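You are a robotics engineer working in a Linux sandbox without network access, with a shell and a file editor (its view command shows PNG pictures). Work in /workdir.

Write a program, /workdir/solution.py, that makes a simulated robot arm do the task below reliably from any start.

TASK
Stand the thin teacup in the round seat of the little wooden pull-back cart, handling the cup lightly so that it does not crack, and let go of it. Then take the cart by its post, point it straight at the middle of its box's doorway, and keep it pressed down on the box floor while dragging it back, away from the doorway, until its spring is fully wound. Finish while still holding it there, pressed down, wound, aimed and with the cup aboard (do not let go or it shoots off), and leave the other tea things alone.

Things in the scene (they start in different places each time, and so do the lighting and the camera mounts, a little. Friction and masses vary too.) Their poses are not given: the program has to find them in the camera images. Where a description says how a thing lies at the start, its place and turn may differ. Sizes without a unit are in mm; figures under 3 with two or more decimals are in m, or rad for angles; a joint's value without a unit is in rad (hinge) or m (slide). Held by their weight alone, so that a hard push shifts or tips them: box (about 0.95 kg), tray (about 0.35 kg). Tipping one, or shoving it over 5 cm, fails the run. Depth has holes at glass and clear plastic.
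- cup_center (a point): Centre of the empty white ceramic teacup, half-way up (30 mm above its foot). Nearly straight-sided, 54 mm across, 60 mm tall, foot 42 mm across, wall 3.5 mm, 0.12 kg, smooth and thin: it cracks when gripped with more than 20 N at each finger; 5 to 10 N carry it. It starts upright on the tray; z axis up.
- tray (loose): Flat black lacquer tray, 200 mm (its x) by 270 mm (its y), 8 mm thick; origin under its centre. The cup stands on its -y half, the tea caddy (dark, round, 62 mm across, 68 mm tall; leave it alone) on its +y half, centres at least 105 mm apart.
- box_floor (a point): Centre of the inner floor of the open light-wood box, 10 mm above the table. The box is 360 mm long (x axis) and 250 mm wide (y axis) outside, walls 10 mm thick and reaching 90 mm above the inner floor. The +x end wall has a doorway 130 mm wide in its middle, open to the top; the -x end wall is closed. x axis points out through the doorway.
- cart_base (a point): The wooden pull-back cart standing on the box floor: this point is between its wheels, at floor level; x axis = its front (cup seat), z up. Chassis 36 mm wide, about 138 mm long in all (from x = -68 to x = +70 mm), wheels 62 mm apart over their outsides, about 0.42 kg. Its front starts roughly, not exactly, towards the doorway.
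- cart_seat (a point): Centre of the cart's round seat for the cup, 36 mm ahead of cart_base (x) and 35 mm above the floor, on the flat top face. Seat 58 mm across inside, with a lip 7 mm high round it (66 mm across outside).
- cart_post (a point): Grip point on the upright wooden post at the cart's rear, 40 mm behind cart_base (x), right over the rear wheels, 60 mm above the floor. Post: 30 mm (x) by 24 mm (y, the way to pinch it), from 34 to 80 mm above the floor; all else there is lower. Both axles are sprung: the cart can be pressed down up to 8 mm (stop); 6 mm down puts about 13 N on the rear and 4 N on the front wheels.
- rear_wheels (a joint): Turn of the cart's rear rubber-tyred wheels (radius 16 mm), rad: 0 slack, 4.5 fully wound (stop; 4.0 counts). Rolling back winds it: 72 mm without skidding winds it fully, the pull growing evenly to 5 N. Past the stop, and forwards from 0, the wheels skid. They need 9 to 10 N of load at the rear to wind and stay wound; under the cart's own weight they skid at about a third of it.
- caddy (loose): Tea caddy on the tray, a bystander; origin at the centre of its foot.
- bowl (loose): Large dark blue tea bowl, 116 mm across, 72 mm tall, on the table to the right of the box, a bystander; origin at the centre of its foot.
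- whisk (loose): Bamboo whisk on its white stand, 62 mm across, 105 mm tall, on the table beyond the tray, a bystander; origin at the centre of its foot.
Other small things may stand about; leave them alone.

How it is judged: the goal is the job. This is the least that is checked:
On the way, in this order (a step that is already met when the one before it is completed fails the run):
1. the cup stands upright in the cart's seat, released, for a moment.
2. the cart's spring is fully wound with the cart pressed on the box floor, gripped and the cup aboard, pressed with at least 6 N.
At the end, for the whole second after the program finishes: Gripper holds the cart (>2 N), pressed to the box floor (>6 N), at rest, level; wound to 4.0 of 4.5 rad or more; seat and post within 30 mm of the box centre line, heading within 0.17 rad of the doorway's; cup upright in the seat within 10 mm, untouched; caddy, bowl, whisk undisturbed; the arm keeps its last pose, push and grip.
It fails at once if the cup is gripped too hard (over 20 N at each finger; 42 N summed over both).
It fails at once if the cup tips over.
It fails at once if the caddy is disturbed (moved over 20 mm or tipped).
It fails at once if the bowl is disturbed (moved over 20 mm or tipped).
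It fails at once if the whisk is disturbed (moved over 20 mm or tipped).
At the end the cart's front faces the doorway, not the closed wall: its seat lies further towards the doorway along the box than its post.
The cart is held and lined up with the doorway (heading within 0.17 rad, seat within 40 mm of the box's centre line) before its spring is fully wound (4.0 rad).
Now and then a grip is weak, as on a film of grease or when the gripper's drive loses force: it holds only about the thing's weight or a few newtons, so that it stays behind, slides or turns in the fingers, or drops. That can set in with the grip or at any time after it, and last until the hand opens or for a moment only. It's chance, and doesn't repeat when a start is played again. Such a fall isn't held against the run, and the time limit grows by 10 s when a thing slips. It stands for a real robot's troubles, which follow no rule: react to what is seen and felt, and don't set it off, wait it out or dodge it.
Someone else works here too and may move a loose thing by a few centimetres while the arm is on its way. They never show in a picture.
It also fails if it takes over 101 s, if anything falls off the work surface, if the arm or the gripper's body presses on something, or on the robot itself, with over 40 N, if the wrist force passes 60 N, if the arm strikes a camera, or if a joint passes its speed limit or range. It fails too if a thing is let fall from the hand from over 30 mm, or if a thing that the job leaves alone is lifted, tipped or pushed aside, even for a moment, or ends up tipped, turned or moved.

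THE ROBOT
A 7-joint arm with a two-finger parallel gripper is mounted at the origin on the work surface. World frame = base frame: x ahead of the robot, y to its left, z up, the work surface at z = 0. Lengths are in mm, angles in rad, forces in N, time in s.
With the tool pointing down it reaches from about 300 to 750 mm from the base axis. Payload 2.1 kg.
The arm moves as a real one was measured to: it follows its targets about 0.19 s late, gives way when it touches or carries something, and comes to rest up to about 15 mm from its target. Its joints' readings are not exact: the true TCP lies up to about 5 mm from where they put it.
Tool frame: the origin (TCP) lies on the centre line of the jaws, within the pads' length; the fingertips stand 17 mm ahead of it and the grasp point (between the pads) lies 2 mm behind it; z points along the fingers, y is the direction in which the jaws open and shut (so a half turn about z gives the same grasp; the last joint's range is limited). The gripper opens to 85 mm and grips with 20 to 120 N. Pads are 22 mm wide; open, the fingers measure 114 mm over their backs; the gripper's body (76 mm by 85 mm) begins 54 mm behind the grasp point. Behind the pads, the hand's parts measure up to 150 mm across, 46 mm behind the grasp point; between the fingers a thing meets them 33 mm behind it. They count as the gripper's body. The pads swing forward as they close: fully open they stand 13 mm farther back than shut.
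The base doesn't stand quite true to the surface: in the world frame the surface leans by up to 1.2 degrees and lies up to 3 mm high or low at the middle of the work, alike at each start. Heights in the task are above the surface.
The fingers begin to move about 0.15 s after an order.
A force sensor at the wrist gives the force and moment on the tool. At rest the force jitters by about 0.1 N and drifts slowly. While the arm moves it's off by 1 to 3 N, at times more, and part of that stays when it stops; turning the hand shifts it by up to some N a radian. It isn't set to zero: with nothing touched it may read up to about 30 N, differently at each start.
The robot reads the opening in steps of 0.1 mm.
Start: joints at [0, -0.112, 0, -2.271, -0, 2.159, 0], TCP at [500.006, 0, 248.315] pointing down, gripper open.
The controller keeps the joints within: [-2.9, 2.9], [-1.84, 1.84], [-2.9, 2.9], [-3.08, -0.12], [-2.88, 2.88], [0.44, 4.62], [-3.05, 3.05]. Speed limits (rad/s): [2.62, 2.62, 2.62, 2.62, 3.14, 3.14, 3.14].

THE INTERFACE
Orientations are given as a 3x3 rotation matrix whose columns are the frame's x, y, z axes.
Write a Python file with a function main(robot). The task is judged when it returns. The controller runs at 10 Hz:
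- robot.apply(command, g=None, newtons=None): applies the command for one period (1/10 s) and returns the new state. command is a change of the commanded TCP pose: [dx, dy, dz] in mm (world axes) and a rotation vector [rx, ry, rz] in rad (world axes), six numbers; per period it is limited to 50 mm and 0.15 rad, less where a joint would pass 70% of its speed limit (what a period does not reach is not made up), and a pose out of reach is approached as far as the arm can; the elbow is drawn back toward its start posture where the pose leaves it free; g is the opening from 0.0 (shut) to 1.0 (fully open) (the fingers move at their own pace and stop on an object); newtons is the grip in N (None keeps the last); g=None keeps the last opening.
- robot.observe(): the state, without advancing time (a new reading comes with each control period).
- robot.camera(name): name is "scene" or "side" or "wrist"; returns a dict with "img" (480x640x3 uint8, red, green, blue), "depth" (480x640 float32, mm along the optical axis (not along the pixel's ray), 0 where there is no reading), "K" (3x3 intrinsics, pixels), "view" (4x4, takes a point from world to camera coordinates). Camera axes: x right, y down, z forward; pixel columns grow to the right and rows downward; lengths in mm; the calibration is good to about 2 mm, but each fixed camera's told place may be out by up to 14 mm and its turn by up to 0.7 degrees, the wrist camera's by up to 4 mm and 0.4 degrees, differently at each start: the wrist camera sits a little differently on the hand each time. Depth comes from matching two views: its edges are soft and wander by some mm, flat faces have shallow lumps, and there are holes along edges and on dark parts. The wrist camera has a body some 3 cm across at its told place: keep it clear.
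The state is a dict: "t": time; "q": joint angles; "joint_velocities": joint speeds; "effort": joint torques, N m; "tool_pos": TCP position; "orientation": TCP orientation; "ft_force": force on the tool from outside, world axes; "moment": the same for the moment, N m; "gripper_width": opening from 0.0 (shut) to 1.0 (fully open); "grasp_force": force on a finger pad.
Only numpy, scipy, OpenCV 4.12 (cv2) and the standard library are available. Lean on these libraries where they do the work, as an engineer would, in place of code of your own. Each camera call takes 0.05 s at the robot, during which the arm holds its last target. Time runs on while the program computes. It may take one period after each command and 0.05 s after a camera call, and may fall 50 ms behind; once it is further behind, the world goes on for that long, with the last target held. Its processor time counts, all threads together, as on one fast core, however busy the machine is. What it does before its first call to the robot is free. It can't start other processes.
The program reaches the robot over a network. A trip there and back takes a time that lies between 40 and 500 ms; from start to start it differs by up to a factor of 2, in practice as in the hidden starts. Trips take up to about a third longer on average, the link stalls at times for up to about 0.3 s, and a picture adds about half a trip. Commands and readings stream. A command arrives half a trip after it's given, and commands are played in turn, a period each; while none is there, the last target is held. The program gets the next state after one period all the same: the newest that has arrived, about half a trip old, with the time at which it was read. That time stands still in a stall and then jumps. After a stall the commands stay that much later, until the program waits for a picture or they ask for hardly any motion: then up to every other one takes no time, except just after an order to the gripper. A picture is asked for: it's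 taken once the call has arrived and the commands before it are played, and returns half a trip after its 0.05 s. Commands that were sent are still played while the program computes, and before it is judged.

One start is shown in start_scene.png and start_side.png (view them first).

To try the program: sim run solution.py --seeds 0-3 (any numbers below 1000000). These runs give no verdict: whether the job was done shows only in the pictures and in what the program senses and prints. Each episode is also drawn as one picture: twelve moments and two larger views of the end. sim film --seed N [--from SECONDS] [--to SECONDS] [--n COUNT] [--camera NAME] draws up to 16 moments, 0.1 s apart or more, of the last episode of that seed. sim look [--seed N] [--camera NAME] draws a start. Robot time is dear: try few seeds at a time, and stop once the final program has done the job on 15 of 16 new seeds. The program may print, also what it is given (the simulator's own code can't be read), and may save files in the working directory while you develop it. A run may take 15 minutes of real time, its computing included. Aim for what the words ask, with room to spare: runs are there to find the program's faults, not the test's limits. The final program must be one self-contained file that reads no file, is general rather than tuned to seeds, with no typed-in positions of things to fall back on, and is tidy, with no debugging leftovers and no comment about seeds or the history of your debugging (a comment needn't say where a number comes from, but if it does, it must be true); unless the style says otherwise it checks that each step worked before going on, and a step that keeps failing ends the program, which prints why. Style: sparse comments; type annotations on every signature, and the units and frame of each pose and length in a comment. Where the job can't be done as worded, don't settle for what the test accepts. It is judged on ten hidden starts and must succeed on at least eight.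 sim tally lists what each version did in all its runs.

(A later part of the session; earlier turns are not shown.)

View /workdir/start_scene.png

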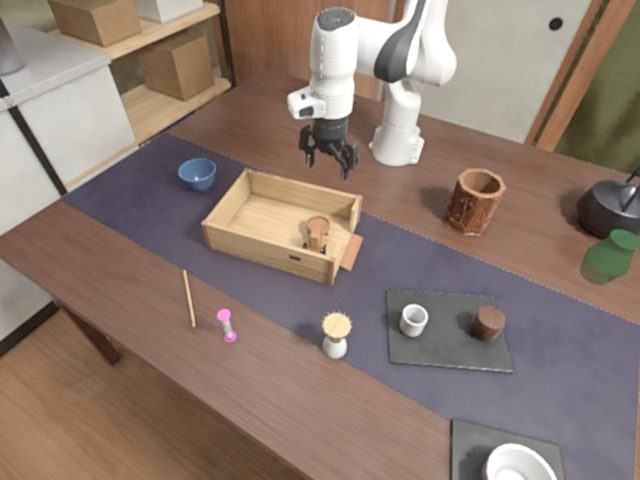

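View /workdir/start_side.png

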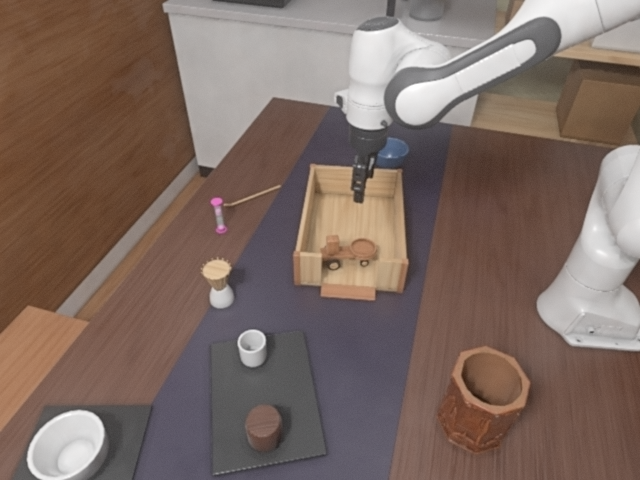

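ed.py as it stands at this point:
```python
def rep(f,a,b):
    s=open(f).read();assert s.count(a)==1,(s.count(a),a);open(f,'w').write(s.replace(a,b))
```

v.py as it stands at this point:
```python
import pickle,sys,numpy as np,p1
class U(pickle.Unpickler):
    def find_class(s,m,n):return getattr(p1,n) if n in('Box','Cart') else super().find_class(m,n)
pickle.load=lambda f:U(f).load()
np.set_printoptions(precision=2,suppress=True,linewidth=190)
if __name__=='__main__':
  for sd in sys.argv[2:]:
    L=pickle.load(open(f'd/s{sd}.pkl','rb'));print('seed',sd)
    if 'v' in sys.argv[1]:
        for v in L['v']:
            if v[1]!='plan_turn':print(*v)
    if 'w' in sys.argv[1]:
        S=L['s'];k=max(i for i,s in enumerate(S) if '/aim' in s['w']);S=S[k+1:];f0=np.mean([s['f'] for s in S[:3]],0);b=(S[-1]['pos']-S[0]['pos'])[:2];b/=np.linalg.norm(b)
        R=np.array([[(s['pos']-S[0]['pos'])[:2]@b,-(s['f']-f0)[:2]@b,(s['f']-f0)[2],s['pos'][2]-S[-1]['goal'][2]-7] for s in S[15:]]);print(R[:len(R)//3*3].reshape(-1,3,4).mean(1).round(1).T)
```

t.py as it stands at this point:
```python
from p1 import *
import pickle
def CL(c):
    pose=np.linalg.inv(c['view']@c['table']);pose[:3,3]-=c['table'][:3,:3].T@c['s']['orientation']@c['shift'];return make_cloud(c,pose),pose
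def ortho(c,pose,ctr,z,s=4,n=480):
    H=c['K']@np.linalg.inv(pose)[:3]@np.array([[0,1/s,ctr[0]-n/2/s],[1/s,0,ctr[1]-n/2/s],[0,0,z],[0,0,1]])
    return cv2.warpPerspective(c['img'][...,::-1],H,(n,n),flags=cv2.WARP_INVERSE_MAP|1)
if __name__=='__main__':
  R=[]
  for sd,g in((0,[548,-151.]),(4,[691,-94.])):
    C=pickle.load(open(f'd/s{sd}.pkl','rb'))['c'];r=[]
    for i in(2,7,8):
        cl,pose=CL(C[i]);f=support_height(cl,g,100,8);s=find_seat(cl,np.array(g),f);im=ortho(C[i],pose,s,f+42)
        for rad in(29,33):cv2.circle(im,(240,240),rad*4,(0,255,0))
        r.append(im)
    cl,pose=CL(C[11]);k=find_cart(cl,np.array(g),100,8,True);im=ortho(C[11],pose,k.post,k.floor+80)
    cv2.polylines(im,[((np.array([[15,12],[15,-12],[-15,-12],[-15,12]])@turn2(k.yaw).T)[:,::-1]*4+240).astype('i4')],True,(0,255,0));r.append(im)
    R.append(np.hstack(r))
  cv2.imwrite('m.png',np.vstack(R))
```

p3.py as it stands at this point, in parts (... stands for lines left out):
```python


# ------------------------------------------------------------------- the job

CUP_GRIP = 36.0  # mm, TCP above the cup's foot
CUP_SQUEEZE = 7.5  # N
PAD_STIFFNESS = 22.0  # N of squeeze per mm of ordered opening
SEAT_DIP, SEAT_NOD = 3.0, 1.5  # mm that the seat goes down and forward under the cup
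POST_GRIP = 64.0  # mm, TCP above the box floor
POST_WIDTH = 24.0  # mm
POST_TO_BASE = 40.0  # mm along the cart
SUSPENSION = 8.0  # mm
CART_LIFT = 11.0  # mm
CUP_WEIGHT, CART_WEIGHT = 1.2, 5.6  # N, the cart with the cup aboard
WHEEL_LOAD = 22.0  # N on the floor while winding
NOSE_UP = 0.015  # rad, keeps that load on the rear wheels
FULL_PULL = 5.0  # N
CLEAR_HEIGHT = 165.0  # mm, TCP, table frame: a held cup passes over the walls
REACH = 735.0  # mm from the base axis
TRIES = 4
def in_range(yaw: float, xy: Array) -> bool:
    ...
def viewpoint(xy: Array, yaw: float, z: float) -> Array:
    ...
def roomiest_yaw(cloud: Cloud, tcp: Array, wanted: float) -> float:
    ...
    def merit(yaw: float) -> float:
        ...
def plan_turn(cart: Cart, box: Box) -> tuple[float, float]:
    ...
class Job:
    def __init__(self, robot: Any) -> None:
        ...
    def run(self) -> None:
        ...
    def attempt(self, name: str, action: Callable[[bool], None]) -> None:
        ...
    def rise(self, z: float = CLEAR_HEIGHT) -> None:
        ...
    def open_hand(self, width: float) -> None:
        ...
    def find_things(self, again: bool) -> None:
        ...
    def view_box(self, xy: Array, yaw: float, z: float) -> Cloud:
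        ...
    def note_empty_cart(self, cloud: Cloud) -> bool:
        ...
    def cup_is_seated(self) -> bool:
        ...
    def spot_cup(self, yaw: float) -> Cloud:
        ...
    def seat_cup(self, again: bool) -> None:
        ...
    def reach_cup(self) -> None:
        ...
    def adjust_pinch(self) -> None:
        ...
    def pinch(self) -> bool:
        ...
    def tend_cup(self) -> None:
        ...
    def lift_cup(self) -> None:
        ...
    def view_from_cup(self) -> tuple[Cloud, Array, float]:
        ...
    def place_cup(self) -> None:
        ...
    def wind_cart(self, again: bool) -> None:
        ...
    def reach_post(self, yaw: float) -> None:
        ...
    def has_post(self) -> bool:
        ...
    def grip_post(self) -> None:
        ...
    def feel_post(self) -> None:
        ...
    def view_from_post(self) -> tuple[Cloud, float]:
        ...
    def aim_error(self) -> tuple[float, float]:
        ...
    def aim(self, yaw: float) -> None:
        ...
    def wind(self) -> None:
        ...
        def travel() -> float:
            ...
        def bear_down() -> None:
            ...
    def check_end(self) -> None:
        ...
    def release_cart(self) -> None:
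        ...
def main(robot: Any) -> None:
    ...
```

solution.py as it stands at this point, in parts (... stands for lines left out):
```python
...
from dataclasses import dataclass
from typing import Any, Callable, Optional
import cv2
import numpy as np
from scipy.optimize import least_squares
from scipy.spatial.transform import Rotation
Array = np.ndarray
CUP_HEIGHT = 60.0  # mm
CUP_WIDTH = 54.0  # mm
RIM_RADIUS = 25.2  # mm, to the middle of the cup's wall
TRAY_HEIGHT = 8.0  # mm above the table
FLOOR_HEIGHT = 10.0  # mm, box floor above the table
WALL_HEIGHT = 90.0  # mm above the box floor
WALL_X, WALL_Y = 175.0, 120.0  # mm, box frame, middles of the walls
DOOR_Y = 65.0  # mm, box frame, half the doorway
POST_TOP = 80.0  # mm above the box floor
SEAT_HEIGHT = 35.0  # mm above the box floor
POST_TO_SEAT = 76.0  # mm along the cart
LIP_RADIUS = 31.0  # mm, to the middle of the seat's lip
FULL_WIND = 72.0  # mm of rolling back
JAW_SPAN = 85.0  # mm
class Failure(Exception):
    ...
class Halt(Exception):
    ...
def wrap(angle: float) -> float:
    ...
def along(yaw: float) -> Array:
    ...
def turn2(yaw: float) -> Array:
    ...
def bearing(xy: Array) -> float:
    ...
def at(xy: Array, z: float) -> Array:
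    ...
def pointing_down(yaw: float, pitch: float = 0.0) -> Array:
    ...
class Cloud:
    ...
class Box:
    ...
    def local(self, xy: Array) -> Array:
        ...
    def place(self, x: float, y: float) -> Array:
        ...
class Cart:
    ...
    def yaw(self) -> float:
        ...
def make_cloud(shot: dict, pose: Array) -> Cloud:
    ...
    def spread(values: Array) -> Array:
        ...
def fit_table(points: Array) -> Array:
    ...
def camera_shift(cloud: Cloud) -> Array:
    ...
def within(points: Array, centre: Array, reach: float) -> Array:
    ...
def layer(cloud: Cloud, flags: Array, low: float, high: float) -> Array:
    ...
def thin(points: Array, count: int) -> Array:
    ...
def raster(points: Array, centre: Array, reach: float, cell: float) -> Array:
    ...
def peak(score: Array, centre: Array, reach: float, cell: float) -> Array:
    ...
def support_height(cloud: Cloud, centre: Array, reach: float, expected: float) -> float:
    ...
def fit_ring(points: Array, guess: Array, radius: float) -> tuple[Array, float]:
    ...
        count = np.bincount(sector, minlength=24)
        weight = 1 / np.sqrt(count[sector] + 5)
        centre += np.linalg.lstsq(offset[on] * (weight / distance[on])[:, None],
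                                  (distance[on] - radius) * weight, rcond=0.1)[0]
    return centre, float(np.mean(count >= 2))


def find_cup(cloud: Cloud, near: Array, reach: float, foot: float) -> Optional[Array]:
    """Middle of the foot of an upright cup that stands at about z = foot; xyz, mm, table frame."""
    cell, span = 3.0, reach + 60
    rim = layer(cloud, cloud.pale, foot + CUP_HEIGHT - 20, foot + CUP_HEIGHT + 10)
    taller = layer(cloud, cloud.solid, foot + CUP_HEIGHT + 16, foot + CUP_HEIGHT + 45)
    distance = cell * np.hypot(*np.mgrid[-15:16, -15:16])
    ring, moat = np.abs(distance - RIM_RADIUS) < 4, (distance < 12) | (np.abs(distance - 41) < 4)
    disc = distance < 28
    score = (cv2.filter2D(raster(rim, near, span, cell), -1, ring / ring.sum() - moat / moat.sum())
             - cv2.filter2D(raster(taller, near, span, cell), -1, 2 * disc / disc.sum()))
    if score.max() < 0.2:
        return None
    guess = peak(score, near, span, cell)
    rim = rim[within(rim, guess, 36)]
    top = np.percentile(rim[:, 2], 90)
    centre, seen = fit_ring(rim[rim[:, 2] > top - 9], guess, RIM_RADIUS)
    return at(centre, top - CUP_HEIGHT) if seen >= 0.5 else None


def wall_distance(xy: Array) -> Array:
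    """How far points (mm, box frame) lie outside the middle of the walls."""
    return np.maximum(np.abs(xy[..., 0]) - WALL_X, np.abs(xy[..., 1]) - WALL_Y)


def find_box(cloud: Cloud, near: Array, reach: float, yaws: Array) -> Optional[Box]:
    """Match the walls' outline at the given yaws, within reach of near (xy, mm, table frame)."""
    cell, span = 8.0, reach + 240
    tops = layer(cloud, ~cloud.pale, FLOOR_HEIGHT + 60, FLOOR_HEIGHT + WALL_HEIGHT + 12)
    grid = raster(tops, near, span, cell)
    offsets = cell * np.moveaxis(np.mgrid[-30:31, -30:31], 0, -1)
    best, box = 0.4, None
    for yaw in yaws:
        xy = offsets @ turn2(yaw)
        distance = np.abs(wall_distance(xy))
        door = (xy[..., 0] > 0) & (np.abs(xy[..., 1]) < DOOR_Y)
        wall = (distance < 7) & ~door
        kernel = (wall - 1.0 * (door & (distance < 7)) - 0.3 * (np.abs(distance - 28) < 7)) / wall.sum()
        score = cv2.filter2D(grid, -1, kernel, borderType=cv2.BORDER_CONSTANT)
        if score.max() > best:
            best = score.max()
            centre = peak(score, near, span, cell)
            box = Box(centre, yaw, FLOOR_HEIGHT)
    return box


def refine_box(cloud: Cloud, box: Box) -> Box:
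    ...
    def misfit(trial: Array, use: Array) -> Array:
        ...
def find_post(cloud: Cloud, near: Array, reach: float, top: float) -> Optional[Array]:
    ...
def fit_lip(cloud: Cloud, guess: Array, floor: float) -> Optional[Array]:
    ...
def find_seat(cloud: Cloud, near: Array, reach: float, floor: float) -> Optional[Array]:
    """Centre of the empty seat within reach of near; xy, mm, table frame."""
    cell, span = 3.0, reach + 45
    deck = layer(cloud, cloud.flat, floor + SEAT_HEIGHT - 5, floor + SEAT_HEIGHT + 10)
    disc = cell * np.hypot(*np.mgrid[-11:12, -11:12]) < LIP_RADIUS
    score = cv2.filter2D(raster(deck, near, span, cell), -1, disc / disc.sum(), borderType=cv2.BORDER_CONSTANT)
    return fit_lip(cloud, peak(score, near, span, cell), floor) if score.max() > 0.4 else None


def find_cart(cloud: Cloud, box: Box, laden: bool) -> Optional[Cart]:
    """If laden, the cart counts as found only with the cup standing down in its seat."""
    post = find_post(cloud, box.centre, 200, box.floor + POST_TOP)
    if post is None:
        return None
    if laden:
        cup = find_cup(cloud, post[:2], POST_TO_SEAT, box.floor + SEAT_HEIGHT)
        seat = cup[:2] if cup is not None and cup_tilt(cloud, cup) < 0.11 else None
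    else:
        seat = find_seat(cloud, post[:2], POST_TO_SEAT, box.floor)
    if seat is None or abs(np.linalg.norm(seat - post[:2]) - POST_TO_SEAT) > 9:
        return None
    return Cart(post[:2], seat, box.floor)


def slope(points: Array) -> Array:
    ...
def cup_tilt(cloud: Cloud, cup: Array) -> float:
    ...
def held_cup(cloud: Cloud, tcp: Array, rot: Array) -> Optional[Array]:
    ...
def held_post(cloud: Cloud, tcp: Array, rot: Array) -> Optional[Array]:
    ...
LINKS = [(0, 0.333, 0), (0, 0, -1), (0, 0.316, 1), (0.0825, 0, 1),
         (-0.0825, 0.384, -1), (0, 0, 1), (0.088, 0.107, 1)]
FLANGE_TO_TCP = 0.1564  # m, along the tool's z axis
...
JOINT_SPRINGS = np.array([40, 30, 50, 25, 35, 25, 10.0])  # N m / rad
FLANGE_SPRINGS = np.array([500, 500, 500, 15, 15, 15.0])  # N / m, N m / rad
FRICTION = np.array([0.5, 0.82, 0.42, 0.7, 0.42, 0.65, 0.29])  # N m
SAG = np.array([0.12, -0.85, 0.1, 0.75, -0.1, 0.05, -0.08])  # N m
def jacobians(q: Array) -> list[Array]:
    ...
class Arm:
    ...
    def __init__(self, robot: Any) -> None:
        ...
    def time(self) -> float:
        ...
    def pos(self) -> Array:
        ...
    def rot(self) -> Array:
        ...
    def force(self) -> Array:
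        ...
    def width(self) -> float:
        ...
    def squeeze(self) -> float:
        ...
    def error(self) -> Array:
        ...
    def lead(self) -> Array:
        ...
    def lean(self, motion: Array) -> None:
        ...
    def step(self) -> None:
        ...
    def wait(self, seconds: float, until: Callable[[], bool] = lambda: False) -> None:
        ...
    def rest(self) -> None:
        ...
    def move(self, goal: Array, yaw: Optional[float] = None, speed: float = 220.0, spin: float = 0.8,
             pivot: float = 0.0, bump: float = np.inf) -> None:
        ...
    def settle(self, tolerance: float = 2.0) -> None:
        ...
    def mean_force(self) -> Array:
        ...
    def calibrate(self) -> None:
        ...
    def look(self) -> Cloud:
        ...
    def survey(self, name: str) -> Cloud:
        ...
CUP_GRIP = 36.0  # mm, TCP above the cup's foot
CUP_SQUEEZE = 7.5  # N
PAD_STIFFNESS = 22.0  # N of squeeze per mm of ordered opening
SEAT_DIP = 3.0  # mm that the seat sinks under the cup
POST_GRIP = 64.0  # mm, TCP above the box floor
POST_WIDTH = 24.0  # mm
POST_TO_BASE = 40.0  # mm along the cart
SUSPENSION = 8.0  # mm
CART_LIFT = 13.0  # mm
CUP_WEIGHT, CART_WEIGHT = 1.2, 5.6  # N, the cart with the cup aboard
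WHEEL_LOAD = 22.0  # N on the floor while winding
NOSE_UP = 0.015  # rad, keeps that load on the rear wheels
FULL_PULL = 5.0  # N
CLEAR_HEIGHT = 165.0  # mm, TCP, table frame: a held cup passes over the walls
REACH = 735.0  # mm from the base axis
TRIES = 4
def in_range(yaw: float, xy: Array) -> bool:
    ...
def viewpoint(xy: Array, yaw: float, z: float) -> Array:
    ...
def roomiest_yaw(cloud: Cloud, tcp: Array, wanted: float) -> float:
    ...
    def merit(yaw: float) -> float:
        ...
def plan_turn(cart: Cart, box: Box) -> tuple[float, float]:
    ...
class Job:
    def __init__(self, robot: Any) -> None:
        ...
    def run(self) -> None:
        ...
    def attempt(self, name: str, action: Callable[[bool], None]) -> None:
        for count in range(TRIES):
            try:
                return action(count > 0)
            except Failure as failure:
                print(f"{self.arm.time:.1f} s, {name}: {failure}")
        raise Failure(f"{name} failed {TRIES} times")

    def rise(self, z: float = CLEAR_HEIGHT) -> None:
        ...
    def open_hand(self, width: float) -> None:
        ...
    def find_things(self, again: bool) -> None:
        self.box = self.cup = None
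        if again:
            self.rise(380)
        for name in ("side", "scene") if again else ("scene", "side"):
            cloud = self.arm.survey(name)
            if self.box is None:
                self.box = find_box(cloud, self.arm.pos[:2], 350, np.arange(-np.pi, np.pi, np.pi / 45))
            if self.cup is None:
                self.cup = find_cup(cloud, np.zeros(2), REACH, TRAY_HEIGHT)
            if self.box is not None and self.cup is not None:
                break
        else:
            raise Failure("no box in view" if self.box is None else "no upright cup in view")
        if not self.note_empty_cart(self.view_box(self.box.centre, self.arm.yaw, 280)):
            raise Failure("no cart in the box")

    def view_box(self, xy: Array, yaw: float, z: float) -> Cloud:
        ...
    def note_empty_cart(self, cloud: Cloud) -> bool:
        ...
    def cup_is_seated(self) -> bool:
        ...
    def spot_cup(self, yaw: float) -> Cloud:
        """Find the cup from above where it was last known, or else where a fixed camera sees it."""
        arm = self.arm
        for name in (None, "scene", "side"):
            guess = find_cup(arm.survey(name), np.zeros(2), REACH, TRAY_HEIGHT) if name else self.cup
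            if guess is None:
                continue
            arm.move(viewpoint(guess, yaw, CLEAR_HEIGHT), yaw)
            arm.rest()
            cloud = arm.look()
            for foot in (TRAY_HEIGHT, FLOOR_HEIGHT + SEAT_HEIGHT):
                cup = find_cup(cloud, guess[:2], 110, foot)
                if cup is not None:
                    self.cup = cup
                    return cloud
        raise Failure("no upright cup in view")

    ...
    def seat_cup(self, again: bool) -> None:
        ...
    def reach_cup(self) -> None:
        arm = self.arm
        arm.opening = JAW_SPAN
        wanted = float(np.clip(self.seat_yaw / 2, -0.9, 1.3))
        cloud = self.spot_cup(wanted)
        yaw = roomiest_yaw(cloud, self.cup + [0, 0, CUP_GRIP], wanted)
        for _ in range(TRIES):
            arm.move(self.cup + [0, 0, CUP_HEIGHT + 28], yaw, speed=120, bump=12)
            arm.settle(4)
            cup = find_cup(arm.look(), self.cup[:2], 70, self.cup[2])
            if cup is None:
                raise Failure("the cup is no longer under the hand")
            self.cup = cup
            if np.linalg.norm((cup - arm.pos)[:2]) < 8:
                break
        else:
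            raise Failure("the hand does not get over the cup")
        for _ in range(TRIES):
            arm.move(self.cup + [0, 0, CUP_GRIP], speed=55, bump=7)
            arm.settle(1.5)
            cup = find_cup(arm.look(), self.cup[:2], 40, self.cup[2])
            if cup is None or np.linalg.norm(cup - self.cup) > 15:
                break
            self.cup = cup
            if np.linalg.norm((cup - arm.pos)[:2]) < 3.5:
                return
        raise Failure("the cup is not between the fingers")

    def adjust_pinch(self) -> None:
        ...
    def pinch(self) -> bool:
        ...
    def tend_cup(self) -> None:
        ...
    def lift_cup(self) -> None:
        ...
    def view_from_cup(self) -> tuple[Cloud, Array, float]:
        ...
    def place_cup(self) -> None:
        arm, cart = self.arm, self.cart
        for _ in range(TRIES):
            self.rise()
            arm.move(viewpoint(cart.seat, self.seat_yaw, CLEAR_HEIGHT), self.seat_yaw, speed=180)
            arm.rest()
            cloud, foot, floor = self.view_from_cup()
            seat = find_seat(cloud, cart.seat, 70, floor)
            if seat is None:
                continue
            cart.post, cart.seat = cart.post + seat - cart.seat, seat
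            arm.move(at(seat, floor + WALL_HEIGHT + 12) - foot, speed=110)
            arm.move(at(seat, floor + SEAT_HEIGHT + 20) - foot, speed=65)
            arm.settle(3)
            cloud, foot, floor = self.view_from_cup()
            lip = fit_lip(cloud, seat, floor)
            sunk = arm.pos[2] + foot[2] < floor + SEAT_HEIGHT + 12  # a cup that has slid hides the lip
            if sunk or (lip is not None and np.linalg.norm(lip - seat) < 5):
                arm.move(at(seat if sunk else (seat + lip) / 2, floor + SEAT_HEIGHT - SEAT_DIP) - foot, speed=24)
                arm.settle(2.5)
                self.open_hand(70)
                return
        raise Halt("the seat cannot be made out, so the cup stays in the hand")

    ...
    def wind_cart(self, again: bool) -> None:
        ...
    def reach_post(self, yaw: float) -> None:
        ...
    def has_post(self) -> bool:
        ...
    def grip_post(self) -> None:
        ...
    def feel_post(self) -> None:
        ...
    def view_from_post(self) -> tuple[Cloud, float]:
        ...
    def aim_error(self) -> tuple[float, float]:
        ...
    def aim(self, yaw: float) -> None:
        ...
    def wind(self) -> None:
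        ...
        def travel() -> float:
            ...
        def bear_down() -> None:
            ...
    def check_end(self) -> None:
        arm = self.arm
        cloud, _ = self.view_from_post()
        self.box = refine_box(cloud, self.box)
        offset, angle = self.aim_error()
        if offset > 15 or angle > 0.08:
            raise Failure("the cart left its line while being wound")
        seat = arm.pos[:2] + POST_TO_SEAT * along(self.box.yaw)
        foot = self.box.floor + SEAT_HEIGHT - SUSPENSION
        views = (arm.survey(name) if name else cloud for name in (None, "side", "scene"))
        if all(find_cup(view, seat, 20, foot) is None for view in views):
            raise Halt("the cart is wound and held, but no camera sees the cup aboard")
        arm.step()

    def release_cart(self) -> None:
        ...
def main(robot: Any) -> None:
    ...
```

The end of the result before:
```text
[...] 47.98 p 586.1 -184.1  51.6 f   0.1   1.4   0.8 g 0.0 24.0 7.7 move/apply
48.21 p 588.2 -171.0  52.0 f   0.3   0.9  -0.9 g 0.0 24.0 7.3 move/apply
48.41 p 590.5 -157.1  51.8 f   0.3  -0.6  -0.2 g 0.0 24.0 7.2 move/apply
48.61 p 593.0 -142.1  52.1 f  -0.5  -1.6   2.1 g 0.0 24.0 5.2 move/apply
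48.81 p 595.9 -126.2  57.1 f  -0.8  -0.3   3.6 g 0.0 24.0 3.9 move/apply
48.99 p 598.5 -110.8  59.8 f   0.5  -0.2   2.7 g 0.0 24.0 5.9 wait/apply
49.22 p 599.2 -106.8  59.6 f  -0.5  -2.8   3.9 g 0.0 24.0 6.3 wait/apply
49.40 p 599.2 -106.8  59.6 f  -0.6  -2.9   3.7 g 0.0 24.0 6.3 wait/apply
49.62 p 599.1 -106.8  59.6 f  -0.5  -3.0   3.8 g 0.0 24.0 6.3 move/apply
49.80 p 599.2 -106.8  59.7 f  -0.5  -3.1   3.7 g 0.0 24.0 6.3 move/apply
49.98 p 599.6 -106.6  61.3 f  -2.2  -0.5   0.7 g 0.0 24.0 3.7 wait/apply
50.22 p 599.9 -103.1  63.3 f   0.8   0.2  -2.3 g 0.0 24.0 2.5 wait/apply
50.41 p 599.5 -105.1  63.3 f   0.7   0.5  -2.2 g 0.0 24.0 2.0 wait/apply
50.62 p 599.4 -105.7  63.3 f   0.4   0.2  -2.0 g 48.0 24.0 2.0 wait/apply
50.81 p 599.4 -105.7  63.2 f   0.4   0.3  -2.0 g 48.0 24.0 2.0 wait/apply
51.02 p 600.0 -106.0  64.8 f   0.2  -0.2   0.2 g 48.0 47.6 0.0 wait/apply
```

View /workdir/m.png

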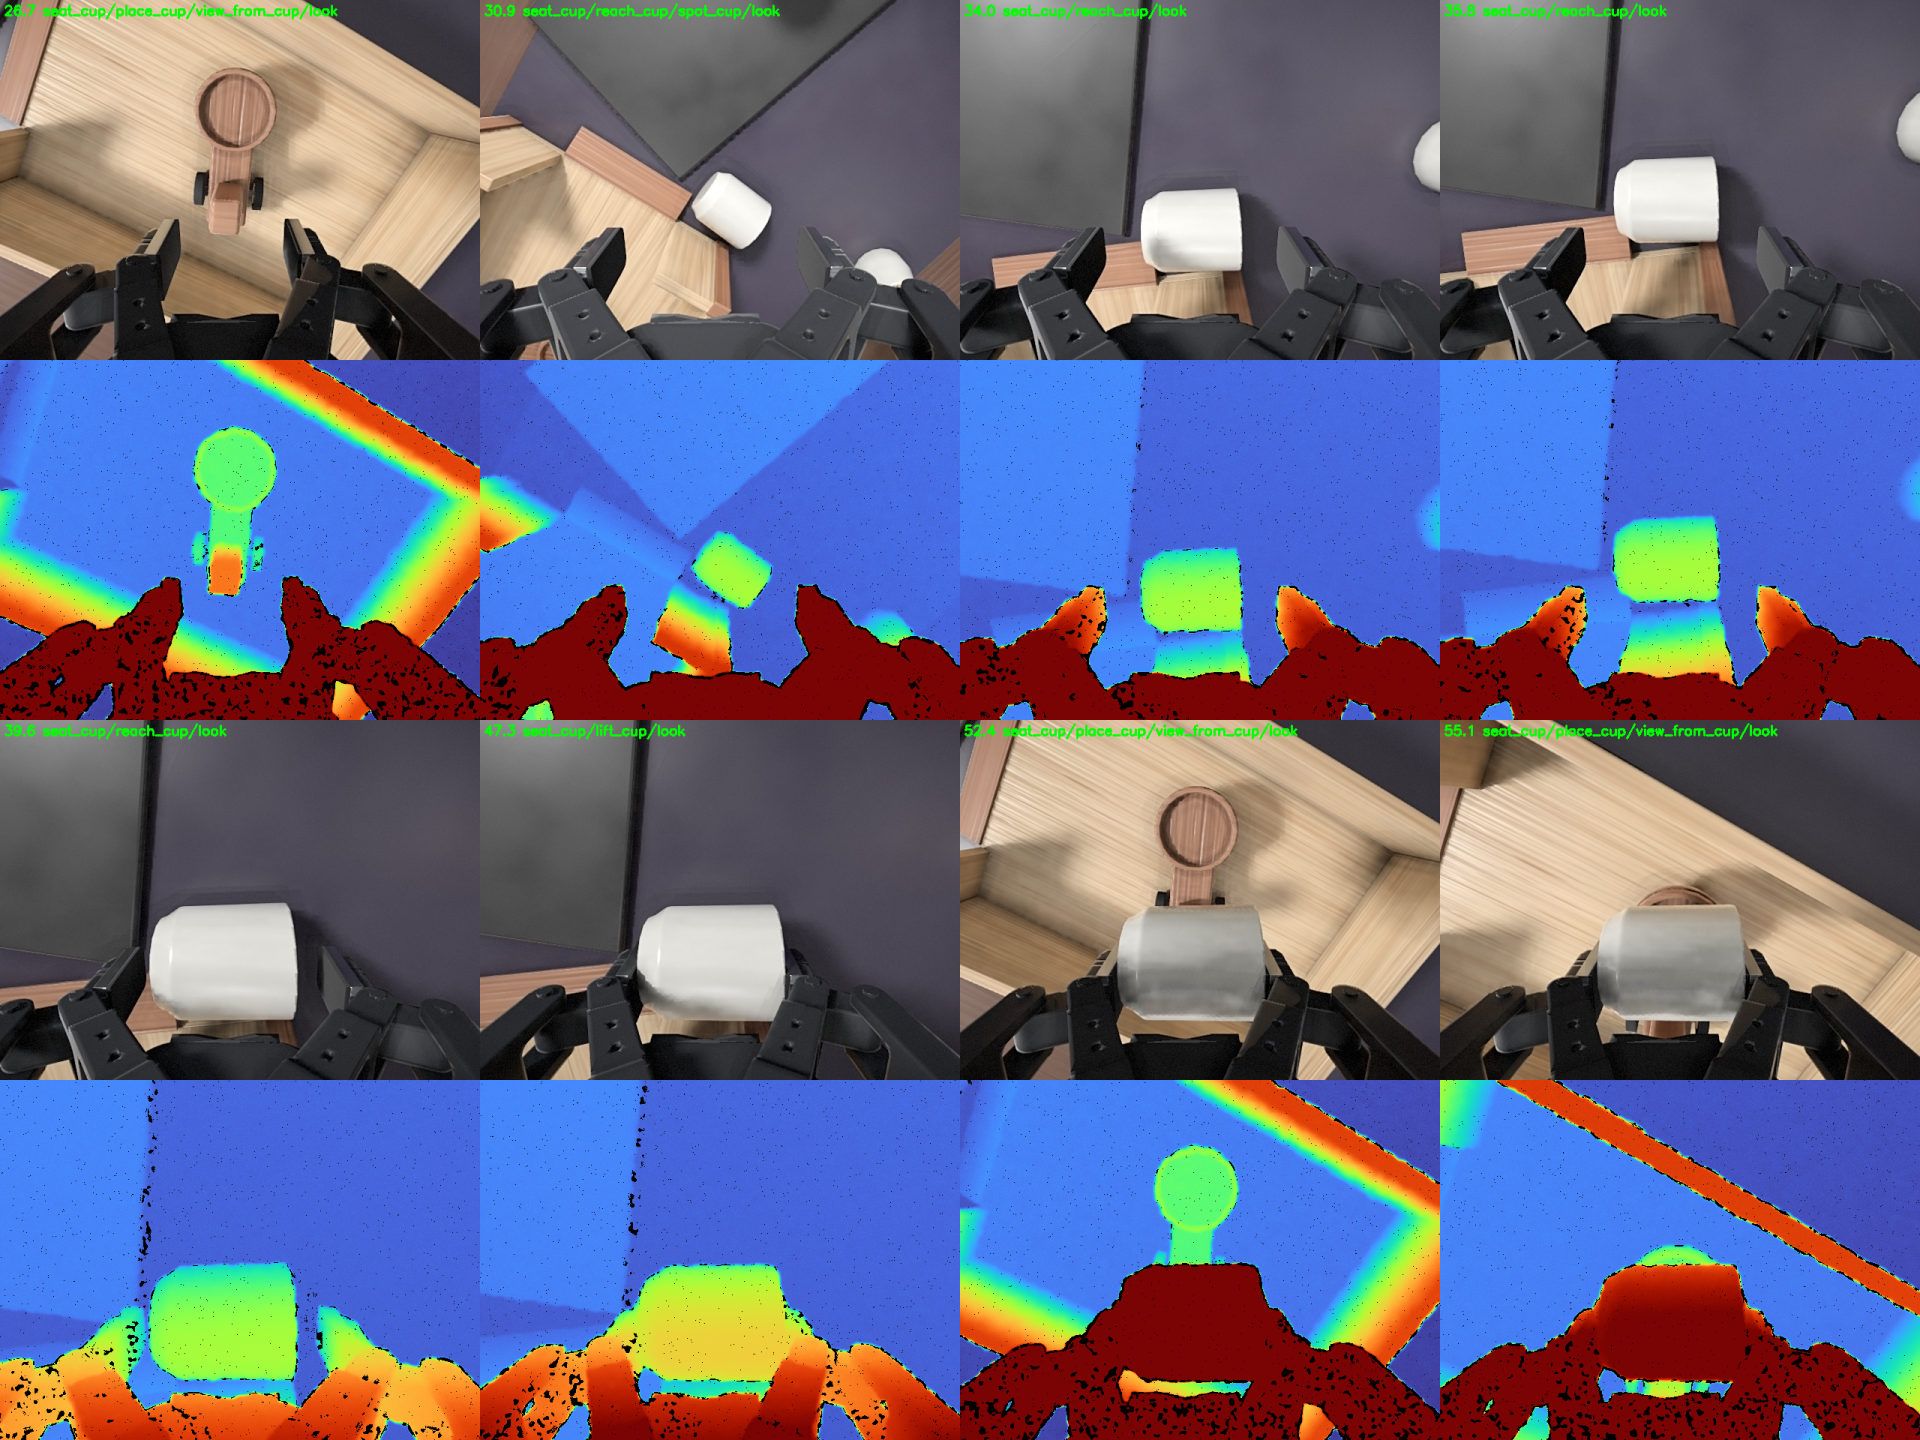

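```bash
cd /workdir; python3 - <<'E'
from ed import rep
rep('p1.py','''    centre, seen = fit_ring(rim[rim[:, 2] > top - 9], guess, RIM_RADIUS)
    return at(centre, top - CUP_HEIGHT) if seen >= 0.5 else None''','''    rim = rim[rim[:, 2] > top - 9]
    centre, seen = fit_ring(rim, guess, RIM_RADIUS)
    hollow = within(rim, centre, 14).mean() < 0.1
    return at(centre, top - CUP_HEIGHT) if seen >= 0.5 and hollow else None''')
rep('p1.py','- POST_TO_SEAT) > 9','- POST_TO_SEAT) > 10')
rep('p3.py','''        for _ in range(TRIES):
            self.rise()
''','''        for count in range(TRIES):
            self.rise()
''')
rep('p3.py','''            cart.post, cart.seat = cart.post''','''            seen_twice = count > 0 and np.linalg.norm(seat - cart.seat) < 3
            cart.post, cart.seat = cart.post''')
rep('p3.py','''            sunk = arm.pos[2] + foot[2] < floor + SEAT_HEIGHT + 12  # a cup that has slid hides the lip
            if sunk or (lip is not None and np.linalg.norm(lip - seat) < 5):
                seat = (seat if sunk else (seat + lip) / 2) + SEAT_NOD * along(cart.yaw)''','''            agrees = lip is not None and np.linalg.norm(lip - seat) < 5
            slid = arm.pos[2] + foot[2] < floor + SEAT_HEIGHT + 12
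            if agrees or seen_twice or slid:
                seat = ((seat + lip) / 2 if agrees else seat) + SEAT_NOD * along(cart.yaw)''')
rep('p3.py','SEAT_DIP, SEAT_NOD = 3.0, 1.5','SEAT_DIP, SEAT_NOD = 3.0, 1.0')
E
cat > t5.py <<'E'
import v,glob,p1
from t import *
w0=p1.within;M=[]
def w(p,c,r):
    o=w0(p,c,r)
    if r==14:M.append(round(float(o.mean()),2))
    return o
p1.within=w;f0=p1.fit_ring;SE=[]
def fr(*a):r=f0(*a);SE.append(round(r[1],2));return r
p1.fit_ring=fr;pk=p1.peak;SC=[]
def pp(s,*a):
    i=np.unravel_index(s.argmax(),s.shape);t=s.copy();t[max(0,i[0]-20):i[0]+20,max(0,i[1]-20):i[1]+20]=0;SC.append((round(float(s.max()),2),round(float(t.max()),2)));return pk(s,*a)
p1.peak=pp
for f in sorted(glob.glob('d/s*')):
    L=pickle.load(open(f,'rb'));M.clear();SE.clear();o=[]
    for c in L['c']:
        if c['name']!='wrist':
            P=np.linalg.inv(c['view']);cl=make_cloud(c,np.linalg.inv(fit_table(make_cloud(c,P).points))@P);find_cup(cl,np.zeros(2),735,8 if 'find' in c['w'] else 36);o+=[c['name'],SC[-1],SE[-1]]
            if 'find' in c['w']:find_box(cl,np.array([500,0.]),350,np.arange(-np.pi,np.pi,np.pi/45));o+=['box',SC[-1][0]]
        elif 'reach_cup' in c['w'] or 'seated' in c['w']:
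            cl,pose=CL(c);find_cup(cl,pose[:2,3],110,8 if 'reach' in c['w'] else 44)
    print(f,o,min(SE),M)
E
python3 t5.py; cat p1.py p2.py p3.py > solution.py; awk 'length>120' solution.py; wc -l solution.py
```

```text
d/s10.pkl ['scene', (0.7, 0.19), 0.96, 'box', 0.92] 0.96 [0.02, 0.0, 0.0, 0.0, 0.0, 0.0]
d/s11.pkl ['scene', (0.51, 0.28), 0.79, 'box', 0.92, 'side', (0.42, 0.22), 0.67] 0.67 [0.02, 0.0, 0.0, 0.0, 0.0, 0.14]
d/s12.pkl ['scene', (0.48, 0.18), 0.71, 'box', 0.92] 0.71 [0.03, 0.0, 0.0, 0.0, 0.0]
d/s13.pkl ['scene', (0.56, 0.26), 0.92, 'box', 0.91] 0.92 [0.03, 0.0, 0.0, 0.0, 0.0]
d/s14.pkl ['scene', (0.7, 0.28), 0.96, 'box', 0.94] 0.96 [0.01, 0.0, 0.0, 0.0, 0.0, 0.0]
d/s15.pkl ['scene', (0.65, 0.26), 0.92, 'box', 0.91] 0.92 [0.02, 0.0, 0.0, 0.0, 0.0]
d/s16.pkl ['scene', (0.69, 0.19), 0.96, 'box', 0.92] 0.96 [0.02, 0.0, 0.0, 0.0, 0.0, 0.0]
d/s17.pkl ['scene', (0.65, 0.16), 0.88, 'box', 0.92] 0.88 [0.01, 0.0, 0.0, 0.0, 0.0]
d/s20.pkl ['scene', (0.61, 0.16), 0.92, 'box', 0.91] 0.92 [0.02, 0.0, 0.0, 0.0, 0.0, 0.0, 0.0, 0.0]
d/s21.pkl ['scene', (0.58, 0.24), 0.88, 'box', 0.95] 0.88 [0.02, 0.0, 0.0, 0.0, 0.0, 0.0]
d/s22.pkl ['scene', (0.66, 0.6), 0.92, 'box', 0.9] 0.5 [0.0, 0.0, 0.0, 0.0, 0.21, 0.2, 0.2, 0.14]
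d/s4.pkl ['scene', (0.66, 0.27), 0.88, 'box', 0.93] 0.88 [0.01, 0.0, 0.0, 0.0, 0.0]
d/s5.pkl ['scene', (0.63, 0.23), 1.0, 'box', 0.92] 0.88 [0.03, 0.0, 0.0, 0.0, 0.0, 0.0]
d/s6.pkl ['scene', (0.64, 0.25), 0.83, 'box', 0.95] 0.83 [0.01, 0.0, 0.0, 0.0, 0.0]
d/s7.pkl ['scene', (0.66, 0.3), 0.88, 'box', 0.94] 0.88 [0.01, 0.0, 0.0, 0.0, 0.0]
1025 solution.py
```

```bash
cd /workdir; cat > t6.py <<'E'
import v,p1
from t import *
c=pickle.load(open('d/s22.pkl','rb'))['c'][1];P=np.linalg.inv(c['view']);cl=make_cloud(c,np.linalg.inv(fit_table(make_cloud(c,P).points))@P)
a=find_cup(cl,np.zeros(2),735,8);pale=cl.pale.copy();cl.pale&=~within(cl.points,a,45);pk=p1.peak
p1.peak=lambda *a:(print(pk(*a)),pk(*a))[1];print(a,find_cup(cl,np.zeros(2),735,8))
im=c['img'][...,::-1].copy();m=np.zeros((480,640),bool);m[c['depth']>0]=pale&(cl.points[:,2]>48)&(cl.points[:,2]<78);j=im.copy();j[m]=(0,0,255)
cv2.imwrite('m.png',cv2.resize(np.hstack([im,j]),None,fx=1.5,fy=1.5))
E
python3 t6.py; wc -l p1.py p2.py p3.py
```

View /workdir/m.png

```text
[795. 612.]
[481.54 377.32  -1.17] None
  385 p1.py
  182 p2.py
  458 p3.py
 1025 total
```

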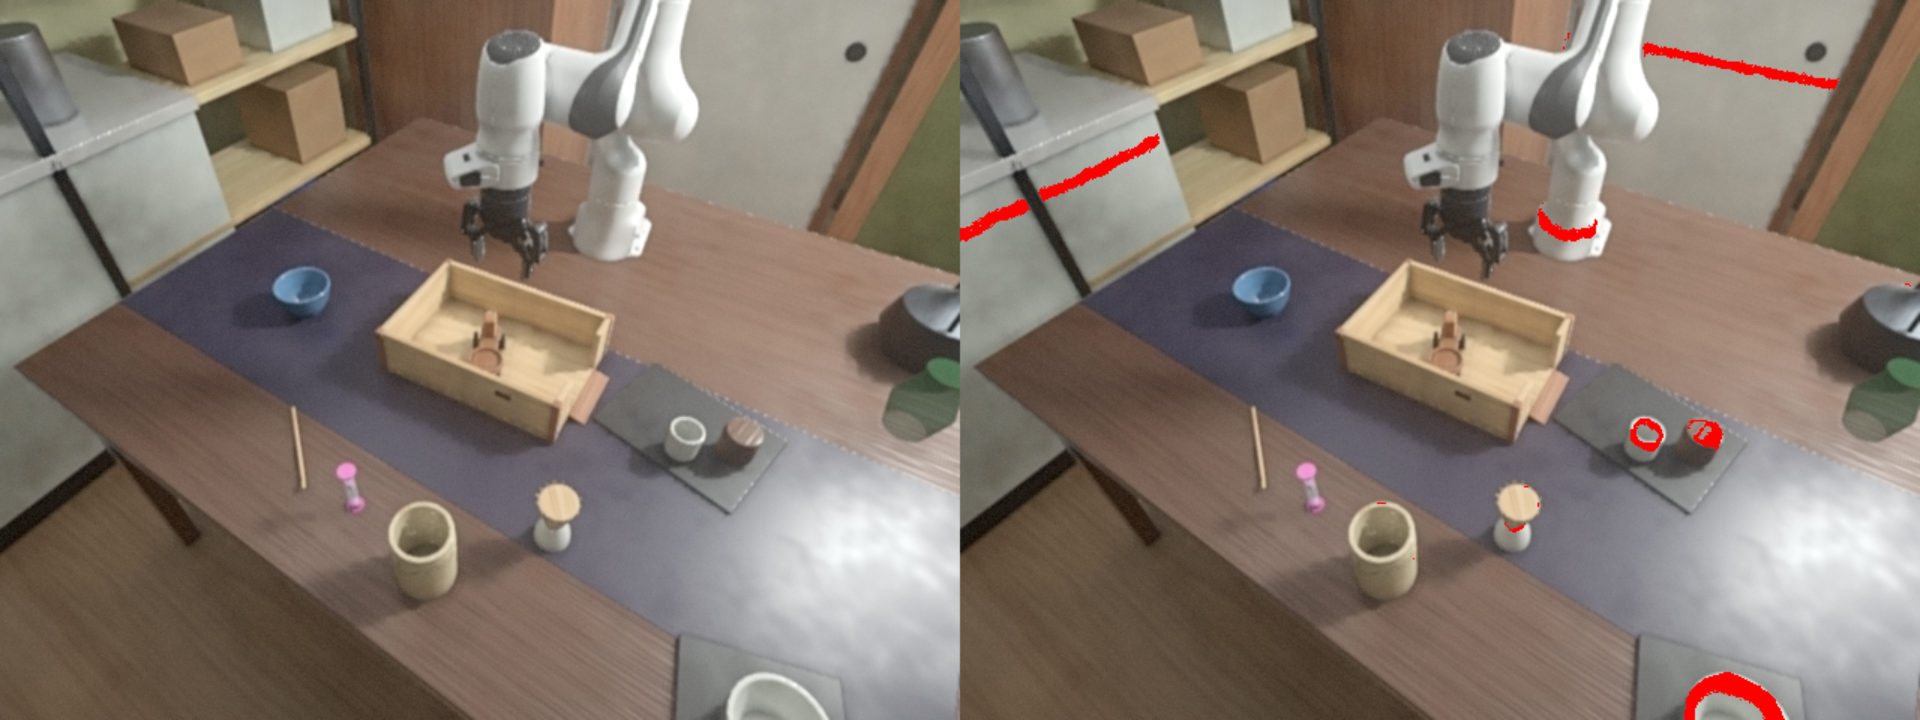

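```bash
cd /workdir; python3 - <<'E'
import re
s=open('p1.py').read()
new='''def find_cup(cloud: Cloud, near: Array, reach: float, foot: float) -> Optional[Array]:
    """Middle of the foot of an upright cup within reach of near, at about z = foot; xyz, mm, table frame."""
    cell, span = 3.0, reach + 45
    low, high = foot + CUP_HEIGHT - 20, foot + CUP_HEIGHT + 10
    rim, others = layer(cloud, cloud.pale, low, high), layer(cloud, ~cloud.pale, low, high)
    taller = layer(cloud, cloud.solid, high + 6, high + 35)
    distance = cell * np.hypot(*np.mgrid[-15:16, -15:16])
    ring, moat = np.abs(distance - RIM_RADIUS) < 4, (distance < 12) | (np.abs(distance - 41) < 4)
    disc = distance < 28
    score = (match(raster(rim, near, span, cell), ring / ring.sum() - moat / moat.sum())
             - match(raster(others, near, span, cell) / 2 + 2 * raster(taller, near, span, cell), disc / disc.sum()))
    score[np.hypot(*(cell * np.indices(score.shape) - span)) > reach] = 0
    if score.max() < 0.2:
        return None
    guess = peak(score, near, span, cell)
    rim = rim[within(rim, guess, 36)]
    top = np.percentile(rim[:, 2], 90)
    rim = rim[rim[:, 2] > top - 9]
    centre, seen = fit_ring(rim, guess, RIM_RADIUS)
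    filled = within(np.vstack([rim, others[others[:, 2] > top - 9]]), centre, 14).sum() / len(rim)
    hollow = filled < (0.1 if len(rim) > 600 else 0.2)  # from afar the rim blurs into the middle
    return at(centre, top - CUP_HEIGHT) if seen >= 0.5 and hollow else None'''
s,n=re.subn(r'def find_cup\(.*?(?=\n\n\n)',lambda m:new,s,flags=re.S);assert n==1
s=s.replace('def peak(','''def match(grid: Array, kernel: Array) -> Array:
    return cv2.filter2D(grid, -1, kernel, borderType=cv2.BORDER_CONSTANT)


def peak(''')
s=s.replace("score = cv2.filter2D(grid, -1, kernel, borderType=cv2.BORDER_CONSTANT)","score = match(grid, kernel)")
s=s.replace("cv2.filter2D(raster(deck, near, span, cell), -1, disc / disc.sum(), borderType=cv2.BORDER_CONSTANT)","match(raster(deck, near, span, cell), disc / disc.sum())")
s=s.replace("find_cup(cloud, post[:2], POST_TO_SEAT, ","find_cup(cloud, post[:2], POST_TO_SEAT + 25, ")
open('p1.py','w').write(s)
from ed import rep
rep('p3.py','find_cup(view, seat, 20, foot)','find_cup(view, seat, 45, foot)')
rep('p3.py','find_cup(cloud, guess[:2], 110, foot)','find_cup(cloud, guess[:2], 150, foot)')
s=open('p3.py').read().replace('np.zeros(2), REACH, TRAY_HEIGHT','np.zeros(2), REACH + 50, TRAY_HEIGHT');open('p3.py','w').write(s)
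E
sed -i 's/,735,/,785,/' t5.py; python3 t5.py; cat p1.py p2.py p3.py > solution.py; awk 'length>120' solution.py; sed -n '/^class Job/,$p' solution.py | sed -n '255,420p'
```

```text
d/s10.pkl ['scene', (0.66, 0.14), 0.96, 'box', 0.92] 0.96 [0.0, 0.0, 0.0, 0.0, 0.0, 0.0]
d/s11.pkl ['scene', (0.51, 0.08), 0.79, 'box', 0.92, 'side', (0.38, 0.25), 0.67] 0.67 [0.0, 0.0, 0.0, 0.0, 0.0, 0.01]
d/s12.pkl ['scene', (0.5, 0.08), 0.71, 'box', 0.92] 0.71 [0.0, 0.0, 0.0, 0.0, 0.0]
d/s13.pkl ['scene', (0.62, 0.11), 0.92, 'box', 0.91] 0.92 [0.0, 0.0, 0.0, 0.0, 0.0]
d/s14.pkl ['scene', (0.72, 0.11), 0.96, 'box', 0.94] 0.96 [0.0, 0.0, 0.0, 0.0, 0.0, 0.0]
d/s15.pkl ['scene', (0.64, 0.1), 0.92, 'box', 0.91] 0.92 [0.0, 0.0, 0.0, 0.0, 0.0]
d/s16.pkl ['scene', (0.66, 0.11), 0.96, 'box', 0.92] 0.96 [0.0, 0.0, 0.0, 0.0, 0.0, 0.0]
d/s17.pkl ['scene', (0.68, 0.11), 0.88, 'box', 0.92] 0.88 [0.0, 0.0, 0.0, 0.0, 0.0]
d/s20.pkl ['scene', (0.56, 0.14), 0.92, 'box', 0.91] 0.92 [0.0, 0.0, 0.0, 0.0, 0.0, 0.0, 0.0, 0.0]
d/s21.pkl ['scene', (0.59, 0.1), 0.88, 'box', 0.95] 0.88 [0.0, 0.0, 0.0, 0.0, 0.0, 0.0]
d/s22.pkl ['scene', (0.61, 0.23), 0.92, 'box', 0.9] 0.5 [0.0, 0.0, 0.0, 0.0, 0.08, 0.18, 0.12]
d/s4.pkl ['scene', (0.68, 0.09), 0.88, 'box', 0.93] 0.88 [0.0, 0.0, 0.0, 0.0, 0.0]
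d/s5.pkl ['scene', (0.61, 0.16), 1.0, 'box', 0.92] 0.88 [0.0, 0.0, 0.0, 0.0, 0.0, 0.0]
d/s6.pkl ['scene', (0.62, 0.14), 0.83, 'box', 0.95] 0.83 [0.0, 0.0, 0.0, 0.0, 0.0]
d/s7.pkl ['scene', (0.61, 0.12), 0.88, 'box', 0.94] 0.88 [0.0, 0.0, 0.0, 0.0, 0.0]
            arm.settle(4)
            post = find_post(arm.look(), post[:2], 60, post[2])
            if post is None or np.linalg.norm(post[:2] - self.cart.post) > 15:
                raise Failure("the cart is no longer under the hand")
            if np.linalg.norm((post - arm.pos)[:2]) < 7:
                arm.move(post - [0, 0, POST_TOP - POST_GRIP], speed=60, bump=8)
                arm.settle(2)
                return
        raise Failure("the hand does not get over the post")

    def has_post(self) -> bool:
        return abs(self.arm.width - POST_WIDTH) < 4

    def grip_post(self) -> None:
        arm = self.arm
        arm.opening, arm.newtons = 0.0, 90.0
        arm.wait(2.0, lambda: arm.squeeze > 60)
        hold = held_post(arm.look(), arm.pos, arm.rot)
        self.stand = arm.pos[2]
        if hold is None or abs(hold[0]) > 8 or abs(hold[2]) > 0.12:
            raise Failure("the post is not square between the fingers")
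        self.hold = hold
        self.feel_post()

    def feel_post(self) -> None:
        if self.arm.squeeze > 30:
            self.firm_time = self.arm.time
        if not self.has_post() or self.arm.time > self.firm_time + 0.6:
            raise Failure("the grip on the post gave way")

    def view_from_post(self) -> tuple[Cloud, float]:
        """A cloud and the post's pitch in the tool frame, provided that the post has not slipped."""
        cloud = self.arm.look()
        hold = held_post(cloud, self.arm.pos, self.arm.rot)
        if hold is None or np.any(np.abs(hold - self.hold) > [4, 3, 0.06]):
            raise Failure("the post slipped in the fingers")
        return cloud, hold[2]

    def aim_error(self) -> tuple[float, float]:
        """The held post's distance from the box's centre line (mm) and the cart's angle to that line."""
        return abs(self.box.local(self.arm.pos[:2])[1]), abs(self.arm.rot[:2, 1] @ along(self.box.yaw))

    def aim(self, yaw: float) -> None:
        """Carry the cart just clear of the floor onto the centre line, turning it about its middle."""
        arm, box = self.arm, self.box
        pivot, height = self.ahead * POST_TO_BASE, self.stand + CART_LIFT
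        arm.watch, arm.push[2] = self.feel_post, CART_WEIGHT
        arm.pitch = self.ahead * NOSE_UP - self.hold[2]
        arm.move(at(arm.goal, height), speed=25)
        arm.settle(4.5)
        self.view_from_post()
        base = box.local(arm.goal[:2] + pivot * along(arm.yaw))
        roomy = np.clip(base, [-75, -20], [75, 20])  # mm, box frame: here the cart turns clear of the walls
        if np.linalg.norm(roomy - base) > 3:
            arm.move(at(box.place(*roomy) - pivot * along(arm.yaw), height), speed=50, bump=12)
        x = np.clip(roomy[0], 30, 60) - POST_TO_BASE  # mm, box frame: leaves room to wind
        for _ in range(TRIES):
            arm.move(at(self.box.place(x, 0), height), yaw + wrap(self.box.yaw - box.yaw),
                     speed=55, spin=0.7, pivot=pivot, bump=18)
            arm.settle(4)
            cloud, pitch = self.view_from_post()
            self.box = refine_box(cloud, self.box)
            offset, angle = self.aim_error()
            if offset < 7 and angle < 0.04:
                arm.pitch = self.ahead * NOSE_UP - pitch
                return
        raise Failure("the cart does not line up with the doorway")

    def wind(self) -> None:
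        arm = self.arm
        hanging = arm.mean_force()
        back = -along(self.box.yaw)
        start = arm.goal[:2].copy()
        loads = []

        def travel() -> float:
            return (arm.pos[:2] - start) @ back

        def bear_down() -> None:
            self.feel_post()
            if arm.pos[2] < self.stand - SUSPENSION - 4.5:
                raise Failure("the fingers slid down the post")
            loads.append(arm.force[2] - hanging[2])
            arm.push[2] = max(arm.push[2] - 0.08 * (WHEEL_LOAD - loads[-1]), -30)
            arm.push[:2] = back * FULL_PULL * np.clip((arm.goal[:2] - start) @ back / FULL_WIND, 0, 1.2)

        try:
            arm.move(at(start, self.stand - SUSPENSION + 1), speed=28)
            for push in np.linspace(CART_WEIGHT, CART_WEIGHT - WHEEL_LOAD, 7):
                arm.push[2] = push
                arm.step()
            arm.wait(0.4)
            arm.watch = bear_down
            arm.wait(0.3)
            arm.wait(3.0, lambda: loads[-1] > 0.8 * WHEEL_LOAD)
            start, loads = arm.pos[:2], loads[-1:]
            for _ in range(TRIES):
                arm.move(arm.goal + at((FULL_WIND + 16 - travel()) * back, 0), speed=27)
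                arm.rest()
                pull = (hanging - arm.mean_force())[:2] @ back
                at_stop = pull > 1.7 * FULL_PULL
                if travel() > FULL_WIND + (0 if at_stop else 4):
                    break
            if travel() < FULL_WIND or pull < 0.8 * FULL_PULL or min(loads) < 0.6 * WHEEL_LOAD:
                raise Failure(f"not wound: {travel():.0f} mm back, pull {pull:.1f} N, least load {min(loads):.1f} N")
            arm.goal[:2] -= 2 * back  # eases the pull so that the tyres stop skidding
            arm.step()
            self.check_end()
        except Failure:
            arm.watch = None
            if self.has_post() and travel() > 3:
                arm.push[:] = 0, 0, -8
                arm.move(at(start - 4 * back, arm.goal[2]), speed=60)  # unwind before letting go
                arm.rest()
            raise
        print(f"{arm.time:.1f} s, done: {travel():.0f} mm back, pull {pull:.1f} N, wheel load {loads[-1]:.1f} N")

    def check_end(self) -> None:
        arm = self.arm
        cloud, _ = self.view_from_post()
        self.box = refine_box(cloud, self.box)
        offset, angle = self.aim_error()
        if offset > 15 or angle > 0.08:
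            raise Failure("the cart left its line while being wound")
        seat = arm.pos[:2] + POST_TO_SEAT * along(self.box.yaw)
        foot = self.box.floor + SEAT_HEIGHT - SUSPENSION
        views = (arm.survey(name) if name else cloud for name in (None, "side", "scene"))
        if all(find_cup(view, seat, 45, foot) is None for view in views):
            raise Halt("the cart is wound and held, but no camera sees the cup aboard")
        arm.step()

    def release_cart(self) -> None:
        arm = self.arm
        arm.watch, arm.push, arm.pitch = None, np.zeros(3), 0.0
        if self.has_post():
            arm.move(at(arm.pos, min(self.stand, arm.pos[2] + SUSPENSION)), speed=30)
            arm.rest()
        self.open_hand(48)
        self.cart = Cart(arm.pos[:2], arm.pos[:2] + self.ahead * POST_TO_SEAT * along(arm.yaw), self.box.floor)


def main(robot: Any) -> None:
    try:
        Job(robot).run()
    except (Failure, Halt) as reason:
        print(f"Stopped: {reason}")
```

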